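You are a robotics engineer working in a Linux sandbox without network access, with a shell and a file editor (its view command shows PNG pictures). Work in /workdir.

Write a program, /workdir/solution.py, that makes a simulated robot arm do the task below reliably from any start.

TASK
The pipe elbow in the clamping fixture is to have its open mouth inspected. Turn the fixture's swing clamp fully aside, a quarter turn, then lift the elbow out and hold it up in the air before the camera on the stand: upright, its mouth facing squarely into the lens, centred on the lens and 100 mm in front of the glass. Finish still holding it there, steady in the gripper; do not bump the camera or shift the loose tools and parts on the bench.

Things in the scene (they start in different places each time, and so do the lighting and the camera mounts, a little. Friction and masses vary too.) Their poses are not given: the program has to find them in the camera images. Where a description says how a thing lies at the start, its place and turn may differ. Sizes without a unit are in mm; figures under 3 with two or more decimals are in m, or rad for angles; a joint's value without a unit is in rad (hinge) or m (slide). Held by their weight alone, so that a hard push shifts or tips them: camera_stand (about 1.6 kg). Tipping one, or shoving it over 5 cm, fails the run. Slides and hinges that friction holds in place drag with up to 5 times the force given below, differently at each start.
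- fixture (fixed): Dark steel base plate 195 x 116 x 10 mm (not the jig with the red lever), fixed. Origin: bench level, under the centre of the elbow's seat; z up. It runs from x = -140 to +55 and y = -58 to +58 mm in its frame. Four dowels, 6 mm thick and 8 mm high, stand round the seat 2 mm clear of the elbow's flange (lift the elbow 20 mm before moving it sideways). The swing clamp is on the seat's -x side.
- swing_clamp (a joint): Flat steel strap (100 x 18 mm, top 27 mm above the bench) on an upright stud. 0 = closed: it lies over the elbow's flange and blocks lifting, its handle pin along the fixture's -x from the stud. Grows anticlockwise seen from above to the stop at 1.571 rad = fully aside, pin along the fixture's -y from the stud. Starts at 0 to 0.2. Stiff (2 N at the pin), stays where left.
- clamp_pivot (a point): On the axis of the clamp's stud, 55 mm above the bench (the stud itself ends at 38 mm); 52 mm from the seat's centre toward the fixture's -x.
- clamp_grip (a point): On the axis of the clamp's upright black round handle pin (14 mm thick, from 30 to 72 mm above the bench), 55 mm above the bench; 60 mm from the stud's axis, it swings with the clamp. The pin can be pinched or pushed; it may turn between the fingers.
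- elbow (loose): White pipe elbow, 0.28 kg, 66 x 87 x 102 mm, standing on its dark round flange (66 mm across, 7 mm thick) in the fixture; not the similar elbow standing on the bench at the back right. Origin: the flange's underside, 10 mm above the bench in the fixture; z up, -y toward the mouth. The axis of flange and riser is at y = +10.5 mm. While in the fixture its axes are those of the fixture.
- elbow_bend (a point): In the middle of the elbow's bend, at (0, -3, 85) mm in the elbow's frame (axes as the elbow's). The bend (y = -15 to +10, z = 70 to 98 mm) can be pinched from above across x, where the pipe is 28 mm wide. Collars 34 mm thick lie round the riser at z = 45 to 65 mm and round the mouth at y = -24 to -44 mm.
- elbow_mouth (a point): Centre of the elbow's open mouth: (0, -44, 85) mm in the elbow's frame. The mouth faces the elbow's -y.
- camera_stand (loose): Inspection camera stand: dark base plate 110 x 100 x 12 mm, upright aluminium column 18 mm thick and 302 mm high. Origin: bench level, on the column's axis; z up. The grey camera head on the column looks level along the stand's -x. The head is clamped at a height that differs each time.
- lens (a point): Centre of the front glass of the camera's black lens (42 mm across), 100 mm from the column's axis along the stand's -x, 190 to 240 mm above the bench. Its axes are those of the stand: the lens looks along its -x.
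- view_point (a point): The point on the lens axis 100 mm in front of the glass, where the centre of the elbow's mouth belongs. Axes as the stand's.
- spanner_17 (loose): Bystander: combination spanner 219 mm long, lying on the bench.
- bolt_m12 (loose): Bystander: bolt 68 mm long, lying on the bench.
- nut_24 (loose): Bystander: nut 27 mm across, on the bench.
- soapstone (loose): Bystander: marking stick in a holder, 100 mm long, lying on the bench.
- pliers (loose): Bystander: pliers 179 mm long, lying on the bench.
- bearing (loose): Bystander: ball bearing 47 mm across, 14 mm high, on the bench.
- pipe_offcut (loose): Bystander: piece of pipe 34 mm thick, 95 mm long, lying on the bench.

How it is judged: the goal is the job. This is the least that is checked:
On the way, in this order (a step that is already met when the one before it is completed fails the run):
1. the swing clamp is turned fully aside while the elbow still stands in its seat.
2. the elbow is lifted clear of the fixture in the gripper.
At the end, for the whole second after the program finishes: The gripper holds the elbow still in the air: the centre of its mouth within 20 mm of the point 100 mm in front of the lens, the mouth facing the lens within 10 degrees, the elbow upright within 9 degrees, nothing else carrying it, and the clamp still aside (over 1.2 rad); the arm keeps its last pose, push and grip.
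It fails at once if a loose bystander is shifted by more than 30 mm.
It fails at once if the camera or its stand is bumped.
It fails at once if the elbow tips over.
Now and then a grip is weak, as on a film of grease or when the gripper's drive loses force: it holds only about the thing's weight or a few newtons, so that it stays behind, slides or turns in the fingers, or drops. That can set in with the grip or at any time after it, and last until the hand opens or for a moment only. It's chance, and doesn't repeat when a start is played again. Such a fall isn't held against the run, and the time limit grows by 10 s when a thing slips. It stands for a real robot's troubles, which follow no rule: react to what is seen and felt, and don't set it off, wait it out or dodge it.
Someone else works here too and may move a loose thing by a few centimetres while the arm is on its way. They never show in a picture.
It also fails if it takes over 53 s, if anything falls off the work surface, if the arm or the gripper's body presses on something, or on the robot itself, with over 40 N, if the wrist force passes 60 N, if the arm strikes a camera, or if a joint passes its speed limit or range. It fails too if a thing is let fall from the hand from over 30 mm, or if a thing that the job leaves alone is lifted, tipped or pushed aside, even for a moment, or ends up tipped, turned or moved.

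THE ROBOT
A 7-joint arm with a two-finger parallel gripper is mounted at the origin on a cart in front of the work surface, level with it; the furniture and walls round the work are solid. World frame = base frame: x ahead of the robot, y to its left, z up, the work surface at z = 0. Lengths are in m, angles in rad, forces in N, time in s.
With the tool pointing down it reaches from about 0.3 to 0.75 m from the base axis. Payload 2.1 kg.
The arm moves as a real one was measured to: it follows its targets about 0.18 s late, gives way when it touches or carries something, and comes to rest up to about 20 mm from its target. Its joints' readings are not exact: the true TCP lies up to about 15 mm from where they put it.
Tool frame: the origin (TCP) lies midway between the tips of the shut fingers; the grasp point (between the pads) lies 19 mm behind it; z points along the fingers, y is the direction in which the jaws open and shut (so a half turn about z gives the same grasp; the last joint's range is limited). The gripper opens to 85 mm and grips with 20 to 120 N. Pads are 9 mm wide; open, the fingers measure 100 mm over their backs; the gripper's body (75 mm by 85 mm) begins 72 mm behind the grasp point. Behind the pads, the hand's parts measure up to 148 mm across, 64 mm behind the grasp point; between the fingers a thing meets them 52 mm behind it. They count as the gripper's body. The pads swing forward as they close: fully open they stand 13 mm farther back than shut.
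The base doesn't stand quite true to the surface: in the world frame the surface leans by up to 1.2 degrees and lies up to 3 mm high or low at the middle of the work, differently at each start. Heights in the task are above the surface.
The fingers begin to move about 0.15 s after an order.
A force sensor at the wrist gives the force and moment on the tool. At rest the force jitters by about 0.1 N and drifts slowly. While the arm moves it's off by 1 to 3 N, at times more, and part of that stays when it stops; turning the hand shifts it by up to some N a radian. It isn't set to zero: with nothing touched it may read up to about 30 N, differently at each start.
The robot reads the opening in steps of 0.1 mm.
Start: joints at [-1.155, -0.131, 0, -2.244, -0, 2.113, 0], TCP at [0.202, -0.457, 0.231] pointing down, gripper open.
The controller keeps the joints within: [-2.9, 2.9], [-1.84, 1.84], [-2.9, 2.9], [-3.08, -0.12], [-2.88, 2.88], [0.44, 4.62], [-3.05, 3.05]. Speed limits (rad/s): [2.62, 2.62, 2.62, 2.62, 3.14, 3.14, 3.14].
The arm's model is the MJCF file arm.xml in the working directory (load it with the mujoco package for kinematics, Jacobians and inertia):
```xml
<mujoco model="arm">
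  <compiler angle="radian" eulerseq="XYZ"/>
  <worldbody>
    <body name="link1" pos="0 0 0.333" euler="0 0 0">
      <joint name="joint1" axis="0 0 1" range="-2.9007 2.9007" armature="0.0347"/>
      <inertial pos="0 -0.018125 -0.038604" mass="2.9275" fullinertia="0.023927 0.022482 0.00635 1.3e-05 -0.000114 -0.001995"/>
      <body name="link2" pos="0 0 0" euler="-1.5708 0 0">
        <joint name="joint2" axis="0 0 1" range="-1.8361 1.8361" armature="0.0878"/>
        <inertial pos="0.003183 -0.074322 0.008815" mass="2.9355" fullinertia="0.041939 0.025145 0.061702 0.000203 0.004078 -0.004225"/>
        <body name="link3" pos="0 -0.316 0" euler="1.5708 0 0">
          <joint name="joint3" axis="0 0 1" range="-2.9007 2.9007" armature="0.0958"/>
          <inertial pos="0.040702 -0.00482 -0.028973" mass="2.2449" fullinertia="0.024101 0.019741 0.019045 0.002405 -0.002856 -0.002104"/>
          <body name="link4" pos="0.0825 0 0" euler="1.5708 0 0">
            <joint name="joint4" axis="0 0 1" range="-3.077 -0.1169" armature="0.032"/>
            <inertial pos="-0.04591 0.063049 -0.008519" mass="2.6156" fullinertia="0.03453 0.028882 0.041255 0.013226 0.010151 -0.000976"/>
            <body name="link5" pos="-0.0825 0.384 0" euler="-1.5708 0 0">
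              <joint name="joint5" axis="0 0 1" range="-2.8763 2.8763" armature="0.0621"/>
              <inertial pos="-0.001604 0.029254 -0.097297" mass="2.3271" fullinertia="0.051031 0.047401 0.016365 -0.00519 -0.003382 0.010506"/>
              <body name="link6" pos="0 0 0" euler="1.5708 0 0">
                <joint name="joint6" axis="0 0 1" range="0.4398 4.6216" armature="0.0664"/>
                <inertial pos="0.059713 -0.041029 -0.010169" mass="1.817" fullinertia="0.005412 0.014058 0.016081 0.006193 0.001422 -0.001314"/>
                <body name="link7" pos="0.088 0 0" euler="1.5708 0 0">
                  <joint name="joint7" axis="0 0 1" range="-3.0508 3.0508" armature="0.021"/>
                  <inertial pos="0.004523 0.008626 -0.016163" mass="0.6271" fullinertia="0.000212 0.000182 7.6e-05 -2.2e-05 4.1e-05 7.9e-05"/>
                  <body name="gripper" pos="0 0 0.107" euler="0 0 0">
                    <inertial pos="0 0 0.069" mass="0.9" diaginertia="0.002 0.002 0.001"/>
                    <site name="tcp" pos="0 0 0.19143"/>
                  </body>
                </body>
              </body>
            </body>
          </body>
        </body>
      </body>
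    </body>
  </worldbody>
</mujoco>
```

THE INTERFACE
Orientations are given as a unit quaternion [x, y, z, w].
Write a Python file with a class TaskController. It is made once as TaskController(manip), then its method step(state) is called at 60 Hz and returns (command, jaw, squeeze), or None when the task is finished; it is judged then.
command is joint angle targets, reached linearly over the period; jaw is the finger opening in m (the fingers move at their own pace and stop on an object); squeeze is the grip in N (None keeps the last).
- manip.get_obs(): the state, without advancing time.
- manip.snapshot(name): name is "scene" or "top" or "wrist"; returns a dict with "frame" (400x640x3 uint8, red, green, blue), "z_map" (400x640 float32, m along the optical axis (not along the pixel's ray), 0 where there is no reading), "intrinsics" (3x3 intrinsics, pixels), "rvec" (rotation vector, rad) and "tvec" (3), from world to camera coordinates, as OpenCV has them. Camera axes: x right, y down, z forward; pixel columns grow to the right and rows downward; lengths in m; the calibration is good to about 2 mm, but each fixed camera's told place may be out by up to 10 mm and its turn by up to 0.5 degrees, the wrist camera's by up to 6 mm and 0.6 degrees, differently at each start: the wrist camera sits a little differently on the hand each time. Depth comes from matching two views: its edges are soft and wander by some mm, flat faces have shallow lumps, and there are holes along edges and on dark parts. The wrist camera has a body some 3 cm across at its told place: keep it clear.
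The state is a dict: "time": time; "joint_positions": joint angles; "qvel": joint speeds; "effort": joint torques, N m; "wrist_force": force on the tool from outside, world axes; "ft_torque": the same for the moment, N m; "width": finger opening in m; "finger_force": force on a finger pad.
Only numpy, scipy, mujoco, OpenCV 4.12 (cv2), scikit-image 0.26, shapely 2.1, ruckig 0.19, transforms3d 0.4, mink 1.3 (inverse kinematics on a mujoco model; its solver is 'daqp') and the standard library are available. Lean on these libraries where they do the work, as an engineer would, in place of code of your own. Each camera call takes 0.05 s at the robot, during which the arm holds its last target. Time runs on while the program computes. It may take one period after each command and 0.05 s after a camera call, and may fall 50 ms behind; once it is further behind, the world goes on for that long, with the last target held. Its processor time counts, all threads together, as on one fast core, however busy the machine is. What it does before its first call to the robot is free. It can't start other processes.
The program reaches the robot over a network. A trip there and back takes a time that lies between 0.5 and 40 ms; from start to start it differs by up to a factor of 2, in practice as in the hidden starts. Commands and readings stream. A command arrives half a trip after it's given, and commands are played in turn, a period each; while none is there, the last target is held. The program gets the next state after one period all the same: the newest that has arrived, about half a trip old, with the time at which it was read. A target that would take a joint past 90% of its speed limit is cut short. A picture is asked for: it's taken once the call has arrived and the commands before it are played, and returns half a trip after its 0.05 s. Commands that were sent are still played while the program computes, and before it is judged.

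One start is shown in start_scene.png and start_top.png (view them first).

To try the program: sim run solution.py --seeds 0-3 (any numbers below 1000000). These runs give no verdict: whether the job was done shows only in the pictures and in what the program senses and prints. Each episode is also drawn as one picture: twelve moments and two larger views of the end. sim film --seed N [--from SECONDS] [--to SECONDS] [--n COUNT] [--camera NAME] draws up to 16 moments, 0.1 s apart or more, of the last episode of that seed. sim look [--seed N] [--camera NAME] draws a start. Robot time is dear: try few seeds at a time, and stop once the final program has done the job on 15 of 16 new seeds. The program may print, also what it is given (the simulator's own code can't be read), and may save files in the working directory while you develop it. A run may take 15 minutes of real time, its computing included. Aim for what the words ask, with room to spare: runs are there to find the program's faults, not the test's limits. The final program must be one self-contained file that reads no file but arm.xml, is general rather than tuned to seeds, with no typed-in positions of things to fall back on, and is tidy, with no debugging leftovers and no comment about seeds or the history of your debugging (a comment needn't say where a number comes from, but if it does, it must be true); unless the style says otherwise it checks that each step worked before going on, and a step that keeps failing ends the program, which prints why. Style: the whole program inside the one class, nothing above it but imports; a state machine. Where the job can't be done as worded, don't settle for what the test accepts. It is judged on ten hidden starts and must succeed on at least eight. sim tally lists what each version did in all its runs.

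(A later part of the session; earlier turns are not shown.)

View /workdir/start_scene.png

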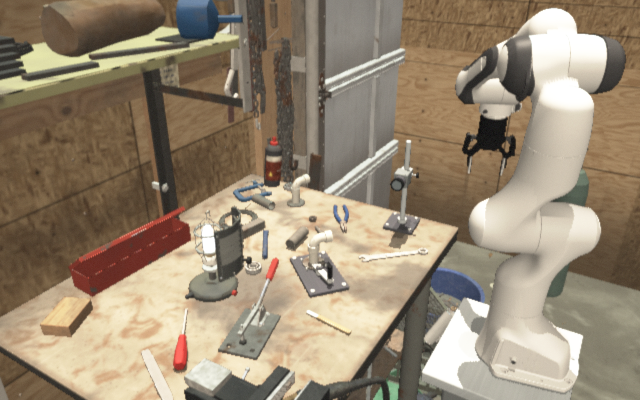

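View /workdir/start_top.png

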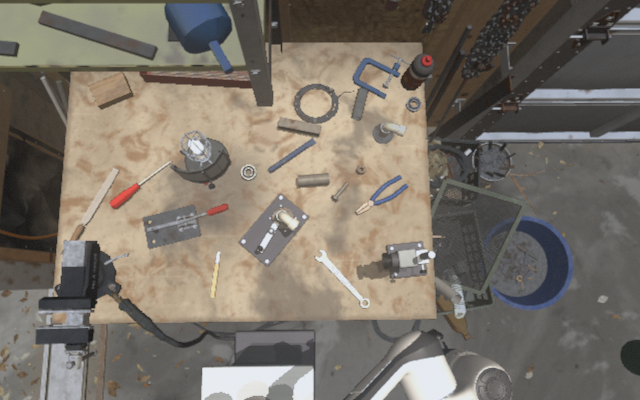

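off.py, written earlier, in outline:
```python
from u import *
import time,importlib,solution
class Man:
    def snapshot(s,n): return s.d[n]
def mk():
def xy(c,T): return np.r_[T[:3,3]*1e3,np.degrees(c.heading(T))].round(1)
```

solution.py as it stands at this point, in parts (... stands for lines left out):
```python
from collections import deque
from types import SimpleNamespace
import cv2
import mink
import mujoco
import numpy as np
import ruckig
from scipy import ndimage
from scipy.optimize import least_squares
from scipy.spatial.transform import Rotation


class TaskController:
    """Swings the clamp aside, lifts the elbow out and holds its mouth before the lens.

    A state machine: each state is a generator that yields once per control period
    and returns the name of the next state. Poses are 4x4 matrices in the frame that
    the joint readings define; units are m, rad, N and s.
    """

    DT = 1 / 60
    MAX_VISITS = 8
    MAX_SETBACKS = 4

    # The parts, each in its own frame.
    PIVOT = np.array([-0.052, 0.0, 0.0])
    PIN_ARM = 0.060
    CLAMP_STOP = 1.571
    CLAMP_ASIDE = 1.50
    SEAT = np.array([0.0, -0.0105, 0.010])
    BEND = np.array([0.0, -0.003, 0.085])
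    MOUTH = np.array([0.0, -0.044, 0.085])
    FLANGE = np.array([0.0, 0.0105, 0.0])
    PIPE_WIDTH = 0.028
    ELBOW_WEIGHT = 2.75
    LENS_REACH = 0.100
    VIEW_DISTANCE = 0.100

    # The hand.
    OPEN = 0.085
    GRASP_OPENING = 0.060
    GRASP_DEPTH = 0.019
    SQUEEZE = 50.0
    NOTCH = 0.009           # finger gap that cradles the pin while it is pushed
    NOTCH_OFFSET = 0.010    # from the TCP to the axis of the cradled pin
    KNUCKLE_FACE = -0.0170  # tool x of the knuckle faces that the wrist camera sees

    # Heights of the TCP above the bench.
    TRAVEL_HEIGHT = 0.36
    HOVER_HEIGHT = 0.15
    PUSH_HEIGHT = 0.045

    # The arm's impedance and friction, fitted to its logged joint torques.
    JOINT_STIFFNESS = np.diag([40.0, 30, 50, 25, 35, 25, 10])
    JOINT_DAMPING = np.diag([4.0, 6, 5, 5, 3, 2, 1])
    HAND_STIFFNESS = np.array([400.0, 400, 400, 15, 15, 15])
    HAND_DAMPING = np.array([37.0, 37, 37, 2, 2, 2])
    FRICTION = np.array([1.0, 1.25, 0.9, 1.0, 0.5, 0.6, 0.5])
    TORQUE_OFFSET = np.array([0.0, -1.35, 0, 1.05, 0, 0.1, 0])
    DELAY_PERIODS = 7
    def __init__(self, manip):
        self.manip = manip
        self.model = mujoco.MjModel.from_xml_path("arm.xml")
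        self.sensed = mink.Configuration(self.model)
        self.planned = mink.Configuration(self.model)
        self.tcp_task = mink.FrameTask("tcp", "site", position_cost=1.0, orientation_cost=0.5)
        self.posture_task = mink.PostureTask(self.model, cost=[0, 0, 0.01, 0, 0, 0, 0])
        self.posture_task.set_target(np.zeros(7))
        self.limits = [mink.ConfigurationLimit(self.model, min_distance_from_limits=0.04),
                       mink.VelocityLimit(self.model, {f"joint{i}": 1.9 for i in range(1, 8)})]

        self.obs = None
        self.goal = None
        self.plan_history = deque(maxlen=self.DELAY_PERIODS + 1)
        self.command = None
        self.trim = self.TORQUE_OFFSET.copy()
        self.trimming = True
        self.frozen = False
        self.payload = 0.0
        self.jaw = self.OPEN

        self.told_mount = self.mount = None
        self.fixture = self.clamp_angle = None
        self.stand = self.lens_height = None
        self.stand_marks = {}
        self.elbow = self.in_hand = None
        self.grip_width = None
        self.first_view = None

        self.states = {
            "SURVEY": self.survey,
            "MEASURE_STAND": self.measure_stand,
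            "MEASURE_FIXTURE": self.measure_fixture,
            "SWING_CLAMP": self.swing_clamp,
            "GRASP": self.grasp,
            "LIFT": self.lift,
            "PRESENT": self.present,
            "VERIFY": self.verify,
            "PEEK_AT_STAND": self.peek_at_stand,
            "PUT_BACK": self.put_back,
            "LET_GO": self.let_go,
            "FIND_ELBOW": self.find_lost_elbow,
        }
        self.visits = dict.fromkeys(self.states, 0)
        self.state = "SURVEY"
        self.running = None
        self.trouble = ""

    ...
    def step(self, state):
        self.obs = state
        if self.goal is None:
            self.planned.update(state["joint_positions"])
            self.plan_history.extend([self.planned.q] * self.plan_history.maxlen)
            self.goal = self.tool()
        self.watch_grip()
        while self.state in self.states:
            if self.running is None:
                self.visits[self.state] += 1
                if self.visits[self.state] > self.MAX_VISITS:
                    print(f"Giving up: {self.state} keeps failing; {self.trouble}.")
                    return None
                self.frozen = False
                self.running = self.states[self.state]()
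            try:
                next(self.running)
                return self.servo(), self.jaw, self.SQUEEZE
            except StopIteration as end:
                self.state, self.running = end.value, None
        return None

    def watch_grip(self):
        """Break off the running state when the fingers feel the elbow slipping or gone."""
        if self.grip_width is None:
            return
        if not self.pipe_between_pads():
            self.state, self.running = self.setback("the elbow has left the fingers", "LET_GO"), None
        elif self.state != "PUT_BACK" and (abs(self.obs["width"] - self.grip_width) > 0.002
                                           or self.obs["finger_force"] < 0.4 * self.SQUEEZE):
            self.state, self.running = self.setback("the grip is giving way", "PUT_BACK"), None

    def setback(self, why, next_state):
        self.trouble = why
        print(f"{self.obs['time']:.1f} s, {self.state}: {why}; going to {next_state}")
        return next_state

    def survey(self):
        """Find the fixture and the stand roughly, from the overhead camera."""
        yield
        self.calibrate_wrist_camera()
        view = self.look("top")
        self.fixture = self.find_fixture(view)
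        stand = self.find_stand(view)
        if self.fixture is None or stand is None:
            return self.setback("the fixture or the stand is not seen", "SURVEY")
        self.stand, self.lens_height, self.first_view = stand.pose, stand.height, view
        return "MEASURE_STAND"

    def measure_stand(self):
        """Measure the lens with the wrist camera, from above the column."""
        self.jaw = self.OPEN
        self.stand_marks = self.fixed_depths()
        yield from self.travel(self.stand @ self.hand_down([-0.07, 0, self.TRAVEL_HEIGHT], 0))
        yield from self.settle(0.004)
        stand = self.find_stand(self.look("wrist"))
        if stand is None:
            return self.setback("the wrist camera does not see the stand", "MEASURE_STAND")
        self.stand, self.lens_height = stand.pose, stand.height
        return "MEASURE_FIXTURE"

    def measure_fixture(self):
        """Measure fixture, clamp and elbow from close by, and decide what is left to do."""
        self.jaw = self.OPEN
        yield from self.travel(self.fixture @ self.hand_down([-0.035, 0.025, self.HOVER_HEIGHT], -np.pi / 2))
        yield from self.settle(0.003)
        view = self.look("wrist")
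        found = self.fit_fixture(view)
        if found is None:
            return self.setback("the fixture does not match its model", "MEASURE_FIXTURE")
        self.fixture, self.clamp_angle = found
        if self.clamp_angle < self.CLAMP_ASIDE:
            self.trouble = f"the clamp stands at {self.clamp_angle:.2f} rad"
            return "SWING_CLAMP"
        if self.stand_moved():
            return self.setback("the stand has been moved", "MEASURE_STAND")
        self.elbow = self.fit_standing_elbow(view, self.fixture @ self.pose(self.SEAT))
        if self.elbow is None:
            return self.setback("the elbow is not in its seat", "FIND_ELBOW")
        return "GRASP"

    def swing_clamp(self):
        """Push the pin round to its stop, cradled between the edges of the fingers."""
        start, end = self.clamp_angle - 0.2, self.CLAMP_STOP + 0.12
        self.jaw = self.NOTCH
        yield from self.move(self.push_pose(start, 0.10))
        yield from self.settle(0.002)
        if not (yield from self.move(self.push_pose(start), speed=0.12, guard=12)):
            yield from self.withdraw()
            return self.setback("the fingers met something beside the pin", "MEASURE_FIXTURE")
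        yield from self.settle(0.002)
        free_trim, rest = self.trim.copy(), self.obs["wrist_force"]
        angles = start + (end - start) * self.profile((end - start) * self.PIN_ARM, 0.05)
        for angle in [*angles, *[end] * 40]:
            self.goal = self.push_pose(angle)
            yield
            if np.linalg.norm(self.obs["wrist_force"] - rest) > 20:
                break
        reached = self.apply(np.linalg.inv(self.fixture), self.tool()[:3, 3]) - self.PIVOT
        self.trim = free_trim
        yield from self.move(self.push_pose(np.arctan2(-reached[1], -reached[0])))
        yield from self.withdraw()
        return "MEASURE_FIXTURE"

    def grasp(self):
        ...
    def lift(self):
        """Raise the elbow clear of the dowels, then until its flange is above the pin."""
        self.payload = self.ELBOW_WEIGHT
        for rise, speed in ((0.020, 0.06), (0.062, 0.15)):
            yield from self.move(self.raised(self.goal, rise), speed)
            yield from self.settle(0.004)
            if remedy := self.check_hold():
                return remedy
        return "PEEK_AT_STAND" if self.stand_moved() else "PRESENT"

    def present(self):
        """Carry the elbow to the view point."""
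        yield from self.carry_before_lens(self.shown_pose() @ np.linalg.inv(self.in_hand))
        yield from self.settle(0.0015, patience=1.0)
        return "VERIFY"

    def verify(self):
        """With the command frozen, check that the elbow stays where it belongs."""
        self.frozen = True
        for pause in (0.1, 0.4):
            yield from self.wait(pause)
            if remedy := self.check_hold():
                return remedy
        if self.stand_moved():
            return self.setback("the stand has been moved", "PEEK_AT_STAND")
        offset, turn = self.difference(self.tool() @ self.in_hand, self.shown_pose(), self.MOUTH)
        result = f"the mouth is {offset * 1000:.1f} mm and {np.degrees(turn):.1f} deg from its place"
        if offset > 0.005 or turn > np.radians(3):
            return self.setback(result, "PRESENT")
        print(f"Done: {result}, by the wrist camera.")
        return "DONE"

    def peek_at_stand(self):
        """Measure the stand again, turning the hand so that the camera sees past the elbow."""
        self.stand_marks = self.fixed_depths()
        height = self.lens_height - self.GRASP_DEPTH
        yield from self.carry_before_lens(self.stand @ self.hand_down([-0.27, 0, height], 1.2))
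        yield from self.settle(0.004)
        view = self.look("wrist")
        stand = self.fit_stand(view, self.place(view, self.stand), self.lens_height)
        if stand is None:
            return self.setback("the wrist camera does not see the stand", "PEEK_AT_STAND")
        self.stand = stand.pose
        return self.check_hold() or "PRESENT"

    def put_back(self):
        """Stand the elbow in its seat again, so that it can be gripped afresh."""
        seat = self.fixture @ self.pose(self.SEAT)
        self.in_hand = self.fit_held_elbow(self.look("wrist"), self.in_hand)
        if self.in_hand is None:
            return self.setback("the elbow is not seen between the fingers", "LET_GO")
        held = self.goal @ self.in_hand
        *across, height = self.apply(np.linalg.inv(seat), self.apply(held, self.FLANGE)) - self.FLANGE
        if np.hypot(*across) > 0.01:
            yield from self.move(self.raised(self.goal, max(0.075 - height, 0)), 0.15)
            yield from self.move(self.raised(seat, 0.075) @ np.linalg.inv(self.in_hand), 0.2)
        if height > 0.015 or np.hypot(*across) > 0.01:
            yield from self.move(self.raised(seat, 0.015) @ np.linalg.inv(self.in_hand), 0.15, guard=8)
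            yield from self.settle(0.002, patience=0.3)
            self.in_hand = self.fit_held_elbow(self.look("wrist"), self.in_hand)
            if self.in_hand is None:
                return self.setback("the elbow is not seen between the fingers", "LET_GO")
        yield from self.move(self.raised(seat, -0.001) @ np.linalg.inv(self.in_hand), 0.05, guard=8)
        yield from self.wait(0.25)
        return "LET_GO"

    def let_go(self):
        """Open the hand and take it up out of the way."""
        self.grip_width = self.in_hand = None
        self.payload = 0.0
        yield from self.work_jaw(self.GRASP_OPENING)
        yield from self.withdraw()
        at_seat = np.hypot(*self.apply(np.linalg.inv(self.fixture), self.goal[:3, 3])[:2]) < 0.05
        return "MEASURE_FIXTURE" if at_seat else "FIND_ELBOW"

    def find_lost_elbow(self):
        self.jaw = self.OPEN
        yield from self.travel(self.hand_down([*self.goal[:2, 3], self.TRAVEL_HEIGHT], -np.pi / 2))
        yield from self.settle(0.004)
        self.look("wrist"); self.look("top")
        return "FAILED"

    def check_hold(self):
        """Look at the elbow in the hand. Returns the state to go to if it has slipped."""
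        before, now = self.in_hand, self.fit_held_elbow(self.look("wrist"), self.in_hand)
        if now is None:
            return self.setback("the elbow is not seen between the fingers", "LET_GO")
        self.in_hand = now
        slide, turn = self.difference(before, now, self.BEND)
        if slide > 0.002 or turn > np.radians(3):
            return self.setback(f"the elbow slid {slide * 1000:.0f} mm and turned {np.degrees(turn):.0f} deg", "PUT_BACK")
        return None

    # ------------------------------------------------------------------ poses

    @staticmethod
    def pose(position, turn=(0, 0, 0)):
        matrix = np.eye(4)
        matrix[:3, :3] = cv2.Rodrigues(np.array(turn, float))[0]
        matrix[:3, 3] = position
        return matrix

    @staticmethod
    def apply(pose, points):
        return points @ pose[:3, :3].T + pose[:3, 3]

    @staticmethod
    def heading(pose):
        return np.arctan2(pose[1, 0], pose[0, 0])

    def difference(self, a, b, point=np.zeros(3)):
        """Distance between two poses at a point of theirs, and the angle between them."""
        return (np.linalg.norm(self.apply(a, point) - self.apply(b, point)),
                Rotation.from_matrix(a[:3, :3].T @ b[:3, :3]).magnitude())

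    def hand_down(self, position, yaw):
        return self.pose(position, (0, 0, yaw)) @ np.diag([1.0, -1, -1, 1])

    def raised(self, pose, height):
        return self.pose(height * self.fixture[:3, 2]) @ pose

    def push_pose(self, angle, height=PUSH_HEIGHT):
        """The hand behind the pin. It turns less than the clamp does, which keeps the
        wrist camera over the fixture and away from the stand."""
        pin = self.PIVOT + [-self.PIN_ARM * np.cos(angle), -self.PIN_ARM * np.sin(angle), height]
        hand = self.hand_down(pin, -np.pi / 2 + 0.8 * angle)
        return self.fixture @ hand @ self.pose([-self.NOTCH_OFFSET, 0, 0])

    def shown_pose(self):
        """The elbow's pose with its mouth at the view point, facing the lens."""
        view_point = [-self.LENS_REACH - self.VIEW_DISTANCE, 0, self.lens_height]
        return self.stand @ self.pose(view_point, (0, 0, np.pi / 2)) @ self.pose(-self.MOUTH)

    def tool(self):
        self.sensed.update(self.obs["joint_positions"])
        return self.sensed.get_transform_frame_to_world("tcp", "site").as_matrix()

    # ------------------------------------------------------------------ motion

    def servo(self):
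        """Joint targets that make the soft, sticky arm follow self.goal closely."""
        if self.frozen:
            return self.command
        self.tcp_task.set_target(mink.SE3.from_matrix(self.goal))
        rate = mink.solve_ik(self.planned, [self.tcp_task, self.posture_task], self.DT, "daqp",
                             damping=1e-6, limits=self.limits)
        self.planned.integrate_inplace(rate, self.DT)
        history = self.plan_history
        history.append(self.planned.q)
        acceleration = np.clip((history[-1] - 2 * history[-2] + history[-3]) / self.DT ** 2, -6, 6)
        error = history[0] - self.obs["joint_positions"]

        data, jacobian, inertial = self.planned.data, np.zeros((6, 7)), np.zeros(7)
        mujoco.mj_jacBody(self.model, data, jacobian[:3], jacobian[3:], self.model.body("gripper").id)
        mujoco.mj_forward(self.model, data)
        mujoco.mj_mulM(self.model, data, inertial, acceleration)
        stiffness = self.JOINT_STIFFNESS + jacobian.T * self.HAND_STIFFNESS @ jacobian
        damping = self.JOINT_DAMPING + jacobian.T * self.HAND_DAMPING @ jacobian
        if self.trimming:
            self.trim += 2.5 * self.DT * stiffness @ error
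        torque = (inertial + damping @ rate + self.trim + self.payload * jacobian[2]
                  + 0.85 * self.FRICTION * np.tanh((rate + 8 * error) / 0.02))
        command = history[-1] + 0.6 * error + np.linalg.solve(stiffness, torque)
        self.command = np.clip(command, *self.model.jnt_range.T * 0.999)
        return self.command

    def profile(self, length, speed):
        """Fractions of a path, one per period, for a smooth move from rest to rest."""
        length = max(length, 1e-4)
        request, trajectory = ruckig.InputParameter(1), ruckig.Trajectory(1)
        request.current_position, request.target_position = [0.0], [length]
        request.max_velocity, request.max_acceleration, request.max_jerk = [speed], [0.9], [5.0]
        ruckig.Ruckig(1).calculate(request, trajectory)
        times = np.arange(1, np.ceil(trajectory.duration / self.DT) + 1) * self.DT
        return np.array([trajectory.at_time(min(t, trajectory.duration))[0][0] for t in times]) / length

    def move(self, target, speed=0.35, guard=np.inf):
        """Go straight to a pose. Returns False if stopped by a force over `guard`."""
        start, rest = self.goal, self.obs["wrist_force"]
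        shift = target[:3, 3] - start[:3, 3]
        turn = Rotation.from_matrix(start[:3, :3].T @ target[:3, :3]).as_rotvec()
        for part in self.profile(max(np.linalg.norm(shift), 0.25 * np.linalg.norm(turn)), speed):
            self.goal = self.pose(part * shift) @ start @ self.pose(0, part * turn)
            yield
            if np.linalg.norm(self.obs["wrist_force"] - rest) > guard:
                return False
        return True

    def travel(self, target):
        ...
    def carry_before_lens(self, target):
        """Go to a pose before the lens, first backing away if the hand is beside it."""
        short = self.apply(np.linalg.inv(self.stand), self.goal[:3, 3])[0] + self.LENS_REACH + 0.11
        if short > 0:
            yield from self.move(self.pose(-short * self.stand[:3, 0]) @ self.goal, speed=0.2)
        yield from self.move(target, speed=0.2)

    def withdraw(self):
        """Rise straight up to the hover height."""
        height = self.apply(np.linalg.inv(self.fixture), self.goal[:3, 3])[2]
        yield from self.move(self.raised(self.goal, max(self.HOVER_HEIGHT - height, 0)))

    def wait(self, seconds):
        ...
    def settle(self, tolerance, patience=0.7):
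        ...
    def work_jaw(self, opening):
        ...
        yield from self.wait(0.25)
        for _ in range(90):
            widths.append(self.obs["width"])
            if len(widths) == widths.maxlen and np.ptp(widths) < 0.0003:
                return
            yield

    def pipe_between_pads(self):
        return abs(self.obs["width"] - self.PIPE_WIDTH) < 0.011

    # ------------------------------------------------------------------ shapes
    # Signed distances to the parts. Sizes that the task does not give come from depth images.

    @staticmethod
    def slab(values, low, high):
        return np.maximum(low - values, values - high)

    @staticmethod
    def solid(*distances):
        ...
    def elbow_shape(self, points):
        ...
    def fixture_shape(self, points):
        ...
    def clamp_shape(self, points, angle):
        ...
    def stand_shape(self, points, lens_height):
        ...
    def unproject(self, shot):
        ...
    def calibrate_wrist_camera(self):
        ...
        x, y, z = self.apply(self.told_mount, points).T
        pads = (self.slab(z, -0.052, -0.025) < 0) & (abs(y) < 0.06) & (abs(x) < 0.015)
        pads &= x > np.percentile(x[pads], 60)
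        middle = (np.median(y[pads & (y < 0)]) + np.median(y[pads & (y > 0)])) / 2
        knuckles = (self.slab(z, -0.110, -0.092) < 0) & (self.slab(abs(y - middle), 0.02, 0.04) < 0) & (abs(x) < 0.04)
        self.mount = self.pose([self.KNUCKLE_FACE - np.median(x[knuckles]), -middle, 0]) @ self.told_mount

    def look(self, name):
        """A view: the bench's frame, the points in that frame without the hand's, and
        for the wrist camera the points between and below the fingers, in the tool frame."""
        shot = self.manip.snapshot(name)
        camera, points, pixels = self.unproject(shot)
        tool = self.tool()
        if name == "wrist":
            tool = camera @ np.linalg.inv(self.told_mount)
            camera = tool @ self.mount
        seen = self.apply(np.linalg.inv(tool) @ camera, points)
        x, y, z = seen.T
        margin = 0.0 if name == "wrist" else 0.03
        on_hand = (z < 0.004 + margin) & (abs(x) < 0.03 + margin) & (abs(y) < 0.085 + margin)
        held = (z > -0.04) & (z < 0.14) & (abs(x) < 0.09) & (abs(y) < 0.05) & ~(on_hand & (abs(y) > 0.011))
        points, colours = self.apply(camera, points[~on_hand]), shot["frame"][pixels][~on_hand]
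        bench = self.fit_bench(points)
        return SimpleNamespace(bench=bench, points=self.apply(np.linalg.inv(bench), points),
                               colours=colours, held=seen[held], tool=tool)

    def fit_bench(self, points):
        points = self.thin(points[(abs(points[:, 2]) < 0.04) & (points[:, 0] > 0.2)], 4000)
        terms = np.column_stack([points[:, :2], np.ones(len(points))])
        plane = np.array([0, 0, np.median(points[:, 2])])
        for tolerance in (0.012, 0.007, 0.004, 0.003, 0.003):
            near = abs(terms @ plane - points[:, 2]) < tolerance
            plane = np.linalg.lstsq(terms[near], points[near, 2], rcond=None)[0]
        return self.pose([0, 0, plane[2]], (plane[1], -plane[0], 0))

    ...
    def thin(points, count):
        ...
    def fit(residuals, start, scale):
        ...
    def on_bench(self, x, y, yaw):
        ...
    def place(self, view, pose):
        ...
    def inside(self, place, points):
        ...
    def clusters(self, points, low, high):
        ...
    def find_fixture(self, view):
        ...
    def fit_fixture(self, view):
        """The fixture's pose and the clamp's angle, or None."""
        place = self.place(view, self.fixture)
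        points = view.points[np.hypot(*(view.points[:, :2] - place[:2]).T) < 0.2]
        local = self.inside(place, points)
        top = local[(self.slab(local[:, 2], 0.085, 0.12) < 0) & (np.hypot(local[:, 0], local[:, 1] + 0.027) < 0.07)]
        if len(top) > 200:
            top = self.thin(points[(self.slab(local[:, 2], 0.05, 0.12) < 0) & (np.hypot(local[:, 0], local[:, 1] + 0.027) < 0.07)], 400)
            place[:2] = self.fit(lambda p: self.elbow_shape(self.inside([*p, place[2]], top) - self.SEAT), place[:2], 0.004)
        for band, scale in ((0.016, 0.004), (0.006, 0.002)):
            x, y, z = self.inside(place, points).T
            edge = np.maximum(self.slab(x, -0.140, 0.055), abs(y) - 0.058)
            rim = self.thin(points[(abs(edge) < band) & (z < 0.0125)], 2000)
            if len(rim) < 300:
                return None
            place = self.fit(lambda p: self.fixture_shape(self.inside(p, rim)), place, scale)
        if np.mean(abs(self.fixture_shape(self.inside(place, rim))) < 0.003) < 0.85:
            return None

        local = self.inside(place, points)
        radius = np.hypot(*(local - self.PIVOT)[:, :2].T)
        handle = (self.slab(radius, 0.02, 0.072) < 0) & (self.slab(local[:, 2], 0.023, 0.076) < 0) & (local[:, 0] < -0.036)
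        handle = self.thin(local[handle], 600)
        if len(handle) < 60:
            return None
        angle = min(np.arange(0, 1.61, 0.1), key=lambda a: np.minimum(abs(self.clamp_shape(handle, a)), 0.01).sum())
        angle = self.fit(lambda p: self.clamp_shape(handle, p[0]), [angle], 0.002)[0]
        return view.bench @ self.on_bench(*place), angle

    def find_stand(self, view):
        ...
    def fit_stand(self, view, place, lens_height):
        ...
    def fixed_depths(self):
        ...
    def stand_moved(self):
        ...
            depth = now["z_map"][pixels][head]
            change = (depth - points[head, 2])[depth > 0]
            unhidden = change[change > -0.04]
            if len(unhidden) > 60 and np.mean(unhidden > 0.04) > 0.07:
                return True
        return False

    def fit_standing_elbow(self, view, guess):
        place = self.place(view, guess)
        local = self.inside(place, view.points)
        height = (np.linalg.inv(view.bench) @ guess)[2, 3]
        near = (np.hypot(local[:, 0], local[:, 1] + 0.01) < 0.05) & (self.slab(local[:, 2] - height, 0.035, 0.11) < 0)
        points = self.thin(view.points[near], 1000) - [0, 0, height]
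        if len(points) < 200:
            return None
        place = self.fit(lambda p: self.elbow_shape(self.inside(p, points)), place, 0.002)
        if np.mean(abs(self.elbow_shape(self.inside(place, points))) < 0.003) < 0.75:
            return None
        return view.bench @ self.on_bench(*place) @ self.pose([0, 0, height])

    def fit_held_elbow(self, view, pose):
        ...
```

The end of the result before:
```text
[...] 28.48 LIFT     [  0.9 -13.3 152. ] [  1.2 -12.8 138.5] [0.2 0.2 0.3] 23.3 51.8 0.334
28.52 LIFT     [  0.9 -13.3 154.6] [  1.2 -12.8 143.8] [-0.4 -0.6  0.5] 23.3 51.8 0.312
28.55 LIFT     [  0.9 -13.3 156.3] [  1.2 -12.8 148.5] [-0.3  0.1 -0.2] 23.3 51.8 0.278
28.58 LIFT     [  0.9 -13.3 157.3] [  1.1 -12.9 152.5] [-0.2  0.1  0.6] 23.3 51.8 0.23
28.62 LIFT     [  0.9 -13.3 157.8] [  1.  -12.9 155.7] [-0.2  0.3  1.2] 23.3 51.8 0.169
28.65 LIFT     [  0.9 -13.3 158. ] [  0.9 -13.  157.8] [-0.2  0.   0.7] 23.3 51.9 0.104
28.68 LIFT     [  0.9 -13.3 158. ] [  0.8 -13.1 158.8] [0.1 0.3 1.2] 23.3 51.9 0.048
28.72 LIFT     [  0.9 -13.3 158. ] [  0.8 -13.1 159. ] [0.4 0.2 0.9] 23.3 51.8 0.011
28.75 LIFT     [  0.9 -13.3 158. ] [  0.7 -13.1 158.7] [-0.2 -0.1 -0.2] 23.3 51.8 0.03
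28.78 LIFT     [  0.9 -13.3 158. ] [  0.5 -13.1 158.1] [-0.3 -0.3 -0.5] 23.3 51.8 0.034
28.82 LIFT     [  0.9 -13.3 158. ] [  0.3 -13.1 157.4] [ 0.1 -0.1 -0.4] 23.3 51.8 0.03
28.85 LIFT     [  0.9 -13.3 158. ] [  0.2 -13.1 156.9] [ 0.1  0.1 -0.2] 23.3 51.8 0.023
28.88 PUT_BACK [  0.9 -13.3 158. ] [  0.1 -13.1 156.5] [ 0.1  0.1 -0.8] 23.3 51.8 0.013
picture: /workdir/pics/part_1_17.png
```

```bash
cd /workdir; sim run dbg.py --seeds 17,4 > o.txt; grep -vE "^    [0-9.]+ [A-Z_]+ |fixture \(" o.txt
```

```text
seed 17: ran (22.91 s, 0.42 s of it while the program computed)
  peaks (forces smoothed over 0.04 s; joint_speed as a share of its limit): {'wrist_N': 16.36, 'joint_speed': 0.51}
  printed:
    tag 11.66_26165
       17.2 held [0.5, 0.5, -1.7, -0.0, -0.2, 0.8] w 23.7 ff 51.7
       18.1 held [0.7, 0.7, -1.8, 0.0, -0.4, 0.5] w 23.7 ff 51.3
       19.2 held [0.9, 0.8, -1.8, 0.1, -0.4, 0.4] w 23.7 ff 51.3
       20.9 held [0.4, 0.9, -1.7, 0.2, -0.1, 0.6] w 23.7 ff 51.3
       21.4 held [0.3, 0.9, -1.7, 0.1, -0.1, 0.5] w 23.7 ff 51.3
    Done: the mouth is 1.2 mm and 0.5 deg from its place, by the wrist camera.
seed 4: ran (23.72 s, 0.72 s of it while the program computed)
  peaks (forces smoothed over 0.04 s; joint_speed as a share of its limit): {'wrist_N': 20.61, 'joint_speed': 0.48}
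  printed:
    tag -10.39_26165
       17.5 held [0.9, -0.9, -1.5, -0.3, -0.1, -0.5] w 24.3 ff 50.9
       18.3 held [0.6, -0.7, -1.5, -0.2, 0.0, -0.0] w 24.3 ff 50.7
       19.3 held [1.0, -0.8, -1.5, -0.2, -0.2, -0.6] w 24.3 ff 50.7
       21.6 held [0.6, -0.4, -1.5, -0.0, 0.1, -0.5] w 24.3 ff 50.7
       22.1 held [0.7, -0.4, -1.5, -0.1, 0.1, -0.1] w 24.3 ff 50.7
    Done: the mouth is 1.5 mm and 0.4 deg from its place, by the wrist camera.
seed 4 drawn, picture: /workdir/pics/film_30_4.png
seed 17 drawn, picture: /workdir/pics/film_30_17.png
2 run
```

```bash
cd /workdir; cp solution.py v1.py; python - <<'E'
s=open('solution.py').read()
def rep(a,b):
    global s
    assert a in s,a
    s=s.replace(a,b)
def between(a,b,new):
    global s
    i=s.index(a);j=s.index(b,i) if b else len(s);s=s[:i]+new+s[j:]
rep("from scipy.spatial.transform","from scipy.spatial import cKDTree\nfrom scipy.spatial.transform")
rep("    MAX_SETBACKS = 4\n","    LAST_REGRIP_TIME = 37.0  # later than this, putting back and gripping afresh takes too long\n")
rep("GRASP_OPENING = 0.060","GRASP_OPENING = 0.056")
rep('''
    # Heights of the TCP above the bench.
''','''    # Spheres (x, y, z, radius in the tool frame) round fingers, knuckles, camera and wrist.
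    HAND_SPHERES = np.array(
        [[0, side * y, z, radius] for side in (-1, 1) for y, z, radius in
         ((0.032, -0.008, 0.007), (0.033, -0.025, 0.008), (0.035, -0.050, 0.012), (0.048, -0.088, 0.023))]
        + [[-0.082, 0.012, -0.171, 0.025], [0, 0, -0.125, 0.045], [0, 0, -0.18, 0.047],
           [0, 0, -0.24, 0.055], [0, 0, -0.32, 0.09]])

    # Heights above the bench: of the TCP, and of the elbow's bend while it is carried.
''')
rep("    PUSH_HEIGHT = 0.045\n","    PUSH_HEIGHT = 0.045\n    CARRY_HEIGHT = 0.178\n")
between("        self.elbow = self.in_hand = None","\n        self.states",'''        self.elbow = self.grip = None
        self.in_hand = self.grip_width = None
        self.slips = 0
''')
rep('''        self.goal = None
''','''        self.goal = self.idle_force = None
''')
rep('''            self.goal = self.tool()
        self.watch_grip()
''','''            self.goal, self.idle_force = self.tool(), state["wrist_force"]
        if np.linalg.norm(state["wrist_force"] - self.idle_force) > 36:
            print(f"Giving up: the hand has run into something during {self.state}.")
            return None
        self.watch_grip()
''')
between("    def watch_grip","    def setback",'''    def watch_grip(self):
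        """Break off the running state when the fingers feel the elbow going or gone."""
        if self.grip_width is None:
            return
        weak = abs(self.obs["width"] - self.grip_width) > 0.002 or self.obs["finger_force"] < 0.4 * self.SQUEEZE
        if not self.pipe_between_pads():
            self.state, self.running = self.setback("the elbow has left the fingers", "LET_GO"), None
        elif weak and self.state != "PUT_BACK" and self.can_put_back():
            self.state, self.running = self.setback("the grip is giving way", "PUT_BACK"), None

''')
rep("self.stand, self.lens_height, self.first_view = stand.pose, stand.height, view","self.stand, self.lens_height = stand.pose, stand.height")
between("        self.elbow = self.fit_standing_elbow","    def swing_clamp",'''        self.elbow, self.grip = self.fit_elbow(view, self.seat()), self.bend_grip()
        if self.elbow is None or self.difference(self.elbow, self.seat())[1] > np.radians(15):
            return self.setback("the elbow is not in its seat", "FIND_ELBOW")
        return "GRASP"

''')
between("        for angle in [*angles","    def present",'''        for angle in [*angles, *[end] * 20]:
            self.goal = self.push_pose(angle)
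            yield
            if np.linalg.norm(self.obs["wrist_force"] - rest) > 20:
                break
        self.trim = free_trim
        yield from self.move(self.push_pose(min(angle - 0.5, 0.6), 0.06), speed=0.2)
        yield from self.withdraw()
        return "MEASURE_FIXTURE"

    def grasp(self):
        """Line up on the elbow, look once more, and pinch it."""
        standoff = self.pose([0, 0, -0.05])
        self.jaw = self.GRASP_OPENING
        yield from self.travel(self.elbow @ self.grip @ standoff)
        yield from self.settle(0.003, patience=0.4)
        self.elbow = self.fit_elbow(self.look("wrist"), self.elbow)
        if self.elbow is None:
            return self.setback("the elbow is not where it was", "LET_GO")
        if self.difference(self.goal, self.elbow @ self.grip @ standoff)[0] > 0.004:
            yield from self.move(self.elbow @ self.grip @ standoff)
        if not (yield from self.move(self.elbow @ self.grip, speed=0.12, guard=10)):
            return self.setback("the fingers met something beside the elbow", "LET_GO")
        yield from self.settle(0.0012)
        self.trimming = False
        yield from self.work_jaw(0.0)
        self.trimming = True
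        if not self.pipe_between_pads() or self.obs["finger_force"] < 0.6 * self.SQUEEZE:
            felt = f"{self.obs['width'] * 1000:.0f} mm with {self.obs['finger_force']:.0f} N"
            return self.setback(f"the fingers closed to {felt}", "LET_GO")
        self.in_hand = np.linalg.inv(self.grip)
        if not self.look_in_hand():
            return self.setback("the elbow is not seen between the fingers", "LET_GO")
        self.grip_width, self.slips = self.obs["width"], 0
        return "LIFT"

    def lift(self):
        """Raise the elbow clear of the dowels, then until its flange is above the pin."""
        self.payload = self.ELBOW_WEIGHT
        stages = ((self.raised(self.goal, 0.020), 0.06), (self.lifted(self.goal, self.in_hand), 0.15))
        for target, speed in stages:
            yield from self.move(target, speed)
            yield from self.settle(0.004)
            if self.has_slipped() and self.can_put_back():
                return self.setback(self.trouble, "PUT_BACK")
        return self.setback("the stand has been moved", "PEEK_AT_STAND") if self.stand_moved() else "PRESENT"

''')
rep('''            if remedy := self.check_hold():
                return remedy
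        if self.stand_moved():''','''            if self.has_slipped():
                slide, turn = self.difference(self.in_hand, np.linalg.inv(self.grip), self.BEND)
                unsafe = self.slips > 1 or slide > 0.008 or turn > np.radians(12)
                return self.setback(self.trouble, "PUT_BACK" if unsafe and self.can_put_back() else "PRESENT")
        if self.stand_moved():''')
rep('''        return self.check_hold() or "PRESENT"''','''        return "PRESENT"''')
between("    def put_back","    # ------------------------------------------------------------------ poses",'''    def put_back(self):
        """Stand the elbow in its seat again, so that it can be gripped afresh."""
        def over_seat(height):
            return self.raised(self.seat(), height) @ np.linalg.inv(self.in_hand)

        self.look_in_hand()
        held = np.linalg.inv(self.seat()) @ self.goal @ self.in_hand
        *across, height = self.apply(held, self.FLANGE) - self.FLANGE
        if np.hypot(*across) > 0.012 and height > 0.012:
            if height < 0.07:
                yield from self.move(self.raised(self.goal, 0.08 - height), 0.15)
            yield from self.move(over_seat(0.08), 0.2)
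        if height > 0.012:
            yield from self.move(over_seat(0.012), 0.15, guard=8)
            yield from self.settle(0.002, patience=0.3)
            self.look_in_hand()
        yield from self.move(over_seat(-0.001), 0.05, guard=8)
        yield from self.wait(0.25)
        return "LET_GO"

    def let_go(self):
        """Open the hand and take it up out of the way."""
        self.grip_width = self.in_hand = None
        self.payload, self.trimming = 0.0, True
        yield from self.work_jaw(self.GRASP_OPENING)
        yield from self.withdraw()
        at_seat = np.hypot(*self.apply(np.linalg.inv(self.fixture), self.goal[:3, 3])[:2]) < 0.04
        return "MEASURE_FIXTURE" if at_seat else "FIND_ELBOW"

    def find_lost_elbow(self):
        """Look for a dropped elbow from high up, and choose a grip that suits how it lies."""
        self.jaw = self.OPEN
        spot = self.goal[:2, 3]
        yield from self.travel(self.hand_down([*spot, self.TRAVEL_HEIGHT], self.heading(self.stand)))
        yield from self.settle(0.004)
        view = self.look("wrist")
        self.elbow = self.find_elbow(view, spot)
        if self.elbow is None:
            return self.setback("the dropped elbow is not seen", "MEASURE_FIXTURE")
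        self.grip = self.choose_grip(view)
        if self.grip is None:
            print("Giving up: the dropped elbow lies where the hand cannot take it and show it upright.")
            return "FAILED"
        return "GRASP"

    # ------------------------------------------------------------------ the grip

    def pipe_between_pads(self):
        return abs(self.obs["width"] - self.PIPE_WIDTH) < 0.011

    def can_put_back(self):
        """There is time, and the grip is the one from above that fits the fixture."""
        return self.obs["time"] < self.LAST_REGRIP_TIME and np.allclose(self.grip, self.bend_grip())

    def look_in_hand(self):
        """Update the elbow's pose in the hand, however it has swung between the pads."""
        view = self.look("wrist")
        pads = self.pose([0, 0, -self.GRASP_DEPTH])
        for swing in (0, 0.4, -0.4, 0.8, -0.8):
            guess = view.tool @ pads @ self.pose(0, (0, swing, 0)) @ np.linalg.inv(pads) @ self.in_hand
            elbow = self.fit_elbow(view, guess)
            if elbow is not None:
                self.in_hand = np.linalg.inv(view.tool) @ elbow
                return True
        return False

    def has_slipped(self):
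        """Whether the elbow has moved in the hand since the last look."""
        before = self.in_hand
        if self.look_in_hand():
            slide, turn = self.difference(before, self.in_hand, self.BEND)
            if slide < 0.002 and turn < np.radians(3):
                return False
            self.trouble = f"the elbow slid {slide * 1000:.0f} mm and turned {np.degrees(turn):.0f} deg"
        else:
            self.trouble = "the elbow is not seen between the fingers"
        self.slips += 1
        return True

    def bend_grip(self, lean=0.0):
        """The tool in the elbow's frame, pinching the bend and leaning away from the mouth.
        The wrist camera is behind the elbow, where it cannot meet the lens."""
        return self.pose(self.BEND, (-lean, 0, 0)) @ self.hand_down([0, 0, -self.GRASP_DEPTH], -np.pi / 2)

    def riser_grip(self, azimuth, lean):
        """The tool in the elbow's frame, pinching the riser from one side, camera uppermost."""
        riser = self.pose(self.FLANGE + [0, 0, 0.03], (0, 0, azimuth))
        return riser @ self.pose(0, (0, lean, 0)) @ self.hand_down([0, 0, -self.GRASP_DEPTH], 0)

    def choose_grip(self, view):
        """The most upright grip with which the arm can take the elbow and show it."""
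        grips = [self.bend_grip(lean) for lean in np.radians([0, 20, 40, 55])]
        grips += [self.riser_grip(*np.radians([side * azimuth, lean])) @ self.pose(0, (0, 0, 0))
                  for side in (1,) for azimuth in (0, 30, -30, 150, 180, 210) for lean in (50, 65)]
        grips += [grip @ self.pose(0, (0, 0, np.pi)) for grip in grips]
        points = self.apply(view.bench, view.points)
        points = points[np.linalg.norm(points - self.elbow[:3, 3], axis=1) < 0.5]
        others = self.elbow_shape(self.apply(np.linalg.inv(self.elbow), points)) > 0.006
        obstacles = cKDTree(self.thin(points[others], 30000))
        for grip in sorted(grips, key=lambda grip: (self.elbow @ grip)[2, 2] + grip[2, 2]):
            pinch = self.elbow @ grip
            ready = pinch @ self.pose([0, 0, -0.05])
            lifted = self.lifted(pinch, np.linalg.inv(grip))
            route = [self.goal, *self.vias(ready), ready, pinch, lifted, self.backed_off(lifted),
                     self.shown_pose() @ grip]
            if pinch[2, 2] < -0.6 and self.route_is_clear(route, obstacles):
                return grip
        return None

    def route_is_clear(self, route, obstacles):
        """Whether the arm can follow straight moves through these poses and touch nothing."""
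        arm = mink.Configuration(self.model, self.planned.q)
        for start, target in zip(route, route[1:]):
            path = self.straight(start, target)
            for part in np.linspace(0, 1, int(path.length / 0.015) + 2):
                pose = path.at(part)
                for _ in range(2):
                    self.reach(arm, pose, 0.05)
                offset, turn = self.difference(arm.get_transform_frame_to_world("tcp", "site").as_matrix(), pose)
                centres, radii = self.apply(pose, self.HAND_SPHERES[:, :3]), self.HAND_SPHERES[:, 3]
                to_stand = self.stand_shape(self.apply(np.linalg.inv(self.stand), centres), self.lens_height)
                gaps = np.minimum(obstacles.query(centres, distance_upper_bound=0.1)[0], to_stand) - radii
                if offset > 0.002 or turn > 0.02 or (gaps < 0.15 * radii).any() or np.hypot(*centres[-1, :2]) < 0.28:
                    return False
        return True

''')
rep("self.riser_grip(*np.radians([side * azimuth, lean])) @ self.pose(0, (0, 0, 0))\n                  for side in (1,) for azimuth","self.riser_grip(*np.radians([azimuth, lean]))\n                  for azimuth")
rep("from one side, camera uppermost.","from one side.")
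rep('''    def push_pose(''','''    def seat(self):
        return self.fixture @ self.pose(self.SEAT)

    def lifted(self, hand, in_hand):
        """The hand raised until the elbow in it is at the carrying height."""
        bend = self.apply(np.linalg.inv(self.fixture) @ hand @ in_hand, self.BEND)
        return self.raised(hand, self.CARRY_HEIGHT - bend[2])

    def backed_off(self, hand):
        """The hand shifted along the lens axis, if need be, until it is well before the glass."""
        short = self.apply(np.linalg.inv(self.stand), hand[:3, 3])[0] + self.LENS_REACH + 0.11
        return self.pose(-max(short, 0) * self.stand[:3, 0]) @ hand

    def push_pose(''')
between("        self.tcp_task.set_target(mink","        history = self",'''        rate = self.reach(self.planned, self.goal, self.DT)
''')
rep('''    def servo(self):''','''    def reach(self, arm, pose, period):
        """One step of inverse kinematics toward a pose; returns the joint speeds."""
        self.tcp_task.set_target(mink.SE3.from_matrix(pose))
        rate = mink.solve_ik(arm, [self.tcp_task, self.posture_task], period, "daqp", damping=1e-6, limits=self.limits)
        arm.integrate_inplace(rate, period)
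        return rate

    def servo(self):''')
between("    def move(self","    def withdraw",'''    def straight(self, start, target):
        """A straight path; a turn counts toward its length as 0.25 m per radian."""
        shift = target[:3, 3] - start[:3, 3]
        turn = Rotation.from_matrix(start[:3, :3].T @ target[:3, :3]).as_rotvec()
        return SimpleNamespace(length=max(np.linalg.norm(shift), 0.25 * np.linalg.norm(turn)),
                               at=lambda part: self.pose(part * shift) @ start @ self.pose(0, part * turn))

    def move(self, target, speed=0.35, guard=np.inf):
        """Go straight to a pose. Returns False if stopped by a force over `guard`."""
        path, rest = self.straight(self.goal, target), self.obs["wrist_force"]
        for part in self.profile(path.length, speed):
            self.goal = path.at(part)
            yield
            if np.linalg.norm(self.obs["wrist_force"] - rest) > guard:
                return False
        return True

    def vias(self, target):
        """The poses by which to pass above the stand on the way to a far or high target."""
        if self.difference(self.goal, target)[0] < 0.14 and target[2, 3] < 0.3:
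            return []
        return [self.pose([0, 0, self.TRAVEL_HEIGHT - end[2, 3]]) @ end
                for end in (self.goal, target) if end[2, 3] < self.TRAVEL_HEIGHT - 0.03]

    def travel(self, target):
        for pose in [*self.vias(target), target]:
            yield from self.move(pose)

    def carry_before_lens(self, target):
        for pose in (self.backed_off(self.goal), target):
            yield from self.move(pose, speed=0.2)

''')
rep('''
    def pipe_between_pads(self):
        return abs(self.obs["width"] - self.PIPE_WIDTH) < 0.011

    # ------------------------------------------------------------------ shapes''','''
    # ------------------------------------------------------------------ shapes''')
between("    def look(self","    def fit_bench",'''    def look(self, name):
        """A view: the bench's frame, the points in that frame (the hand's own left out),
        their colours, and the tool's pose when the picture was taken."""
        shot = self.manip.snapshot(name)
        camera, points, pixels = self.unproject(shot)
        tool = self.tool()
        if name == "wrist":
            tool = camera @ np.linalg.inv(self.told_mount)
            camera = tool @ self.mount
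        x, y, z = self.apply(np.linalg.inv(tool) @ camera, points).T
        between_pads = (z > -0.04) & (abs(y) < self.obs["width"] / 2 - 0.002)
        keep = (z > 0.004) | (abs(x) > 0.03) | (abs(y) > 0.085) | between_pads
        points = self.apply(camera, points[keep])
        bench = self.fit_bench(points)
        return SimpleNamespace(bench=bench, points=self.apply(np.linalg.inv(bench), points),
                               colours=shot["frame"][pixels][keep], tool=tool)

''')
between("        top = local[(self.slab(local[:, 2], 0.085","        for band, scale",'''        top = (self.slab(local[:, 2], 0.075, 0.12) < 0) & (np.hypot(local[:, 0], local[:, 1] + 0.027) < 0.07)
        if self.clamp_angle is None and top.sum() > 200:
            # The overhead estimate can be too far out for the plate's edges alone to draw it in.
            top = self.thin(points[top], 400)
            place[:2] = self.fit(lambda p: self.elbow_shape(self.inside([*p, place[2]], top) - self.SEAT),
                                 place[:2], 0.004)
''')
between("    def fit_standing_elbow",None,'''    def loose_points(self, view, centre, radius):
        """The view's points near a spot that are not the bench's, the fixture's or the stand's."""
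        points = self.apply(view.bench, view.points[view.points[:, 2] > 0.005])
        points = points[np.linalg.norm(points - centre, axis=1) < radius]
        local = self.apply(np.linalg.inv(self.fixture), points)
        known = np.min([self.fixture_shape(local), self.clamp_shape(local, self.clamp_angle),
                        self.stand_shape(self.apply(np.linalg.inv(self.stand), points), self.lens_height)], axis=0)
        return points[known > 0.004]

    def align_elbow(self, pose, points, scale):
        local = self.apply(np.linalg.inv(pose), points)
        change = self.fit(lambda p: self.elbow_shape(self.apply(self.pose(p[:3], p[3:]), local)), np.zeros(6), scale)
        return pose @ np.linalg.inv(self.pose(change[:3], change[3:]))

    def elbow_gaps(self, pose, points):
        return abs(self.elbow_shape(self.apply(np.linalg.inv(pose), points)))

    def fit_elbow(self, view, pose):
        """The elbow's pose, from a guess that is near it, or None if it is not there."""
        points = self.loose_points(view, self.apply(pose, self.BEND * 0.6), 0.1)
        for margin, scale, count in ((0.02, 0.005, 400), (0.005, 0.0015, 1000)):
            near = self.thin(points[self.elbow_gaps(pose, points) < margin], count)
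            if len(near) < 150:
                return None
            pose = self.align_elbow(pose, near, scale)
        gaps = self.elbow_gaps(pose, points)
        return pose if np.sum(gaps < 0.0025) > max(0.75 * np.sum(gaps < 0.012), 300) else None

    def find_elbow(self, view, spot):
        """The elbow near a spot, whether it stands, lies on a side or lies on its mouth."""
        points = self.apply(np.linalg.inv(view.bench), self.loose_points(view, [*spot, 0.04], 0.22))
        rests = [self.pose(0, turn) for turn in ((0, 0, 0), (0, 1.75, 0), (0, -1.75, 0), (1.3, 0, 0), (-1.75, 0, 0))]
        best, best_count = None, 0
        for cluster in self.clusters(points, 0.02, 0.125):
            if len(cluster) < 300:
                continue
            cluster = self.apply(view.bench, cluster)
            sample = self.thin(cluster, 150)
            guesses = [self.pose(cluster.mean(0) - [0, 0, 0.01], (0, 0, yaw)) @ rest @ self.pose([0, 0.006, -0.06])
                       for rest in rests for yaw in np.arange(0, 6.28, 0.35)]
            for guess in sorted(guesses, key=lambda guess: self.elbow_gaps(guess, sample).sum())[:12]:
                pose = self.align_elbow(guess, sample, 0.003)
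                count = np.sum(self.elbow_gaps(pose, cluster) < 0.002)
                if count > max(best_count, 0.7 * len(cluster)):
                    best, best_count = pose, count
        return None if best is None else self.fit_elbow(view, best)
''')
open('solution.py','w').write(s)
E
cat > off2.py <<'E'
from off import *
ims=[]
for t in ('3.56','-2.17','5.73','-2.07','5.06'):
    d=pickle.load(open(sorted(glob.glob(f'data/run_{t}_*'))[0],'rb'));n,s,st,_=[x for x in d['shots'] if x[0]=='wrist'][-1]
    m,c=mk();m.d={'wrist':s};c.obs=st;c.fixture,c.stand,c.lens_height,c.mount,c.told_mount=d['fixture'],d['stand'],d['h'],d['mount'],d['told'];c.clamp_angle=1.58
    c.planned.update(st['joint_positions']);c.goal=c.tool();v=c.look('wrist');t0=time.process_time();e=c.elbow=c.find_elbow(v,c.goal[:2,3]);t1=time.process_time()
    print(t,None if e is None else (e[:3,3],e[2,:3]),round(t1-t0,2))
    if e is None: continue
    g=c.choose_grip(v);print('   grip',None if g is None else (g[:3,2],g[:3,0],(e@g)[:3,2]),round(time.process_time()-t1,2))
    G=np.random.default_rng(0).uniform([-.04,-.05,0],[.04,.05,.105],(200000,3));G=G[abs(c.elbow_shape(G))<.0003][:700];G=c.apply(np.linalg.inv(v.tool@c.mount)@e,G);uv=(G/G[:,2:])@s['intrinsics'].T
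    im=cv2.resize(s['frame'][...,::-1],None,fx=2,fy=2);im[(uv[:,1]*2).astype(int),(uv[:,0]*2).astype(int)]=(0,0,255);u,w=(uv[:,:2].mean(0)*2).astype(int);ims.append(im[w-120:w+120,u-120:u+120])
cv2.imwrite('m.png',np.hstack(ims))
E
OMP_NUM_THREADS=1 python off2.py
```

View /workdir/m.png

```text
3.56 (array([ 0.5209, -0.1377,  0.0263]), array([ 0.0463, -0.1114,  0.9927])) 1.31
   grip (array([ 0.,  0., -1.]), array([ 0., -1.,  0.]), array([-0.0835, -0.087 , -0.9927])) 0.13
-2.17 (array([ 0.4529, -0.1998,  0.0448]), array([ 0.9488, -0.187 , -0.2546])) 0.79
   grip None 0.41
5.73 (array([ 0.419 , -0.1294,  0.0379]), array([ 0.9419, -0.1971, -0.2719])) 0.92
   grip (array([-0.7849,  0.4532, -0.4226]), array([ 0.366 , -0.2113, -0.9063]), array([ 0.4421,  0.5433, -0.7137])) 0.22
-2.07 (array([ 0.6857, -0.2143,  0.0351]), array([-0.9514, -0.3051, -0.0412])) 1.74
   grip None 0.45
5.06 None 1.27
```

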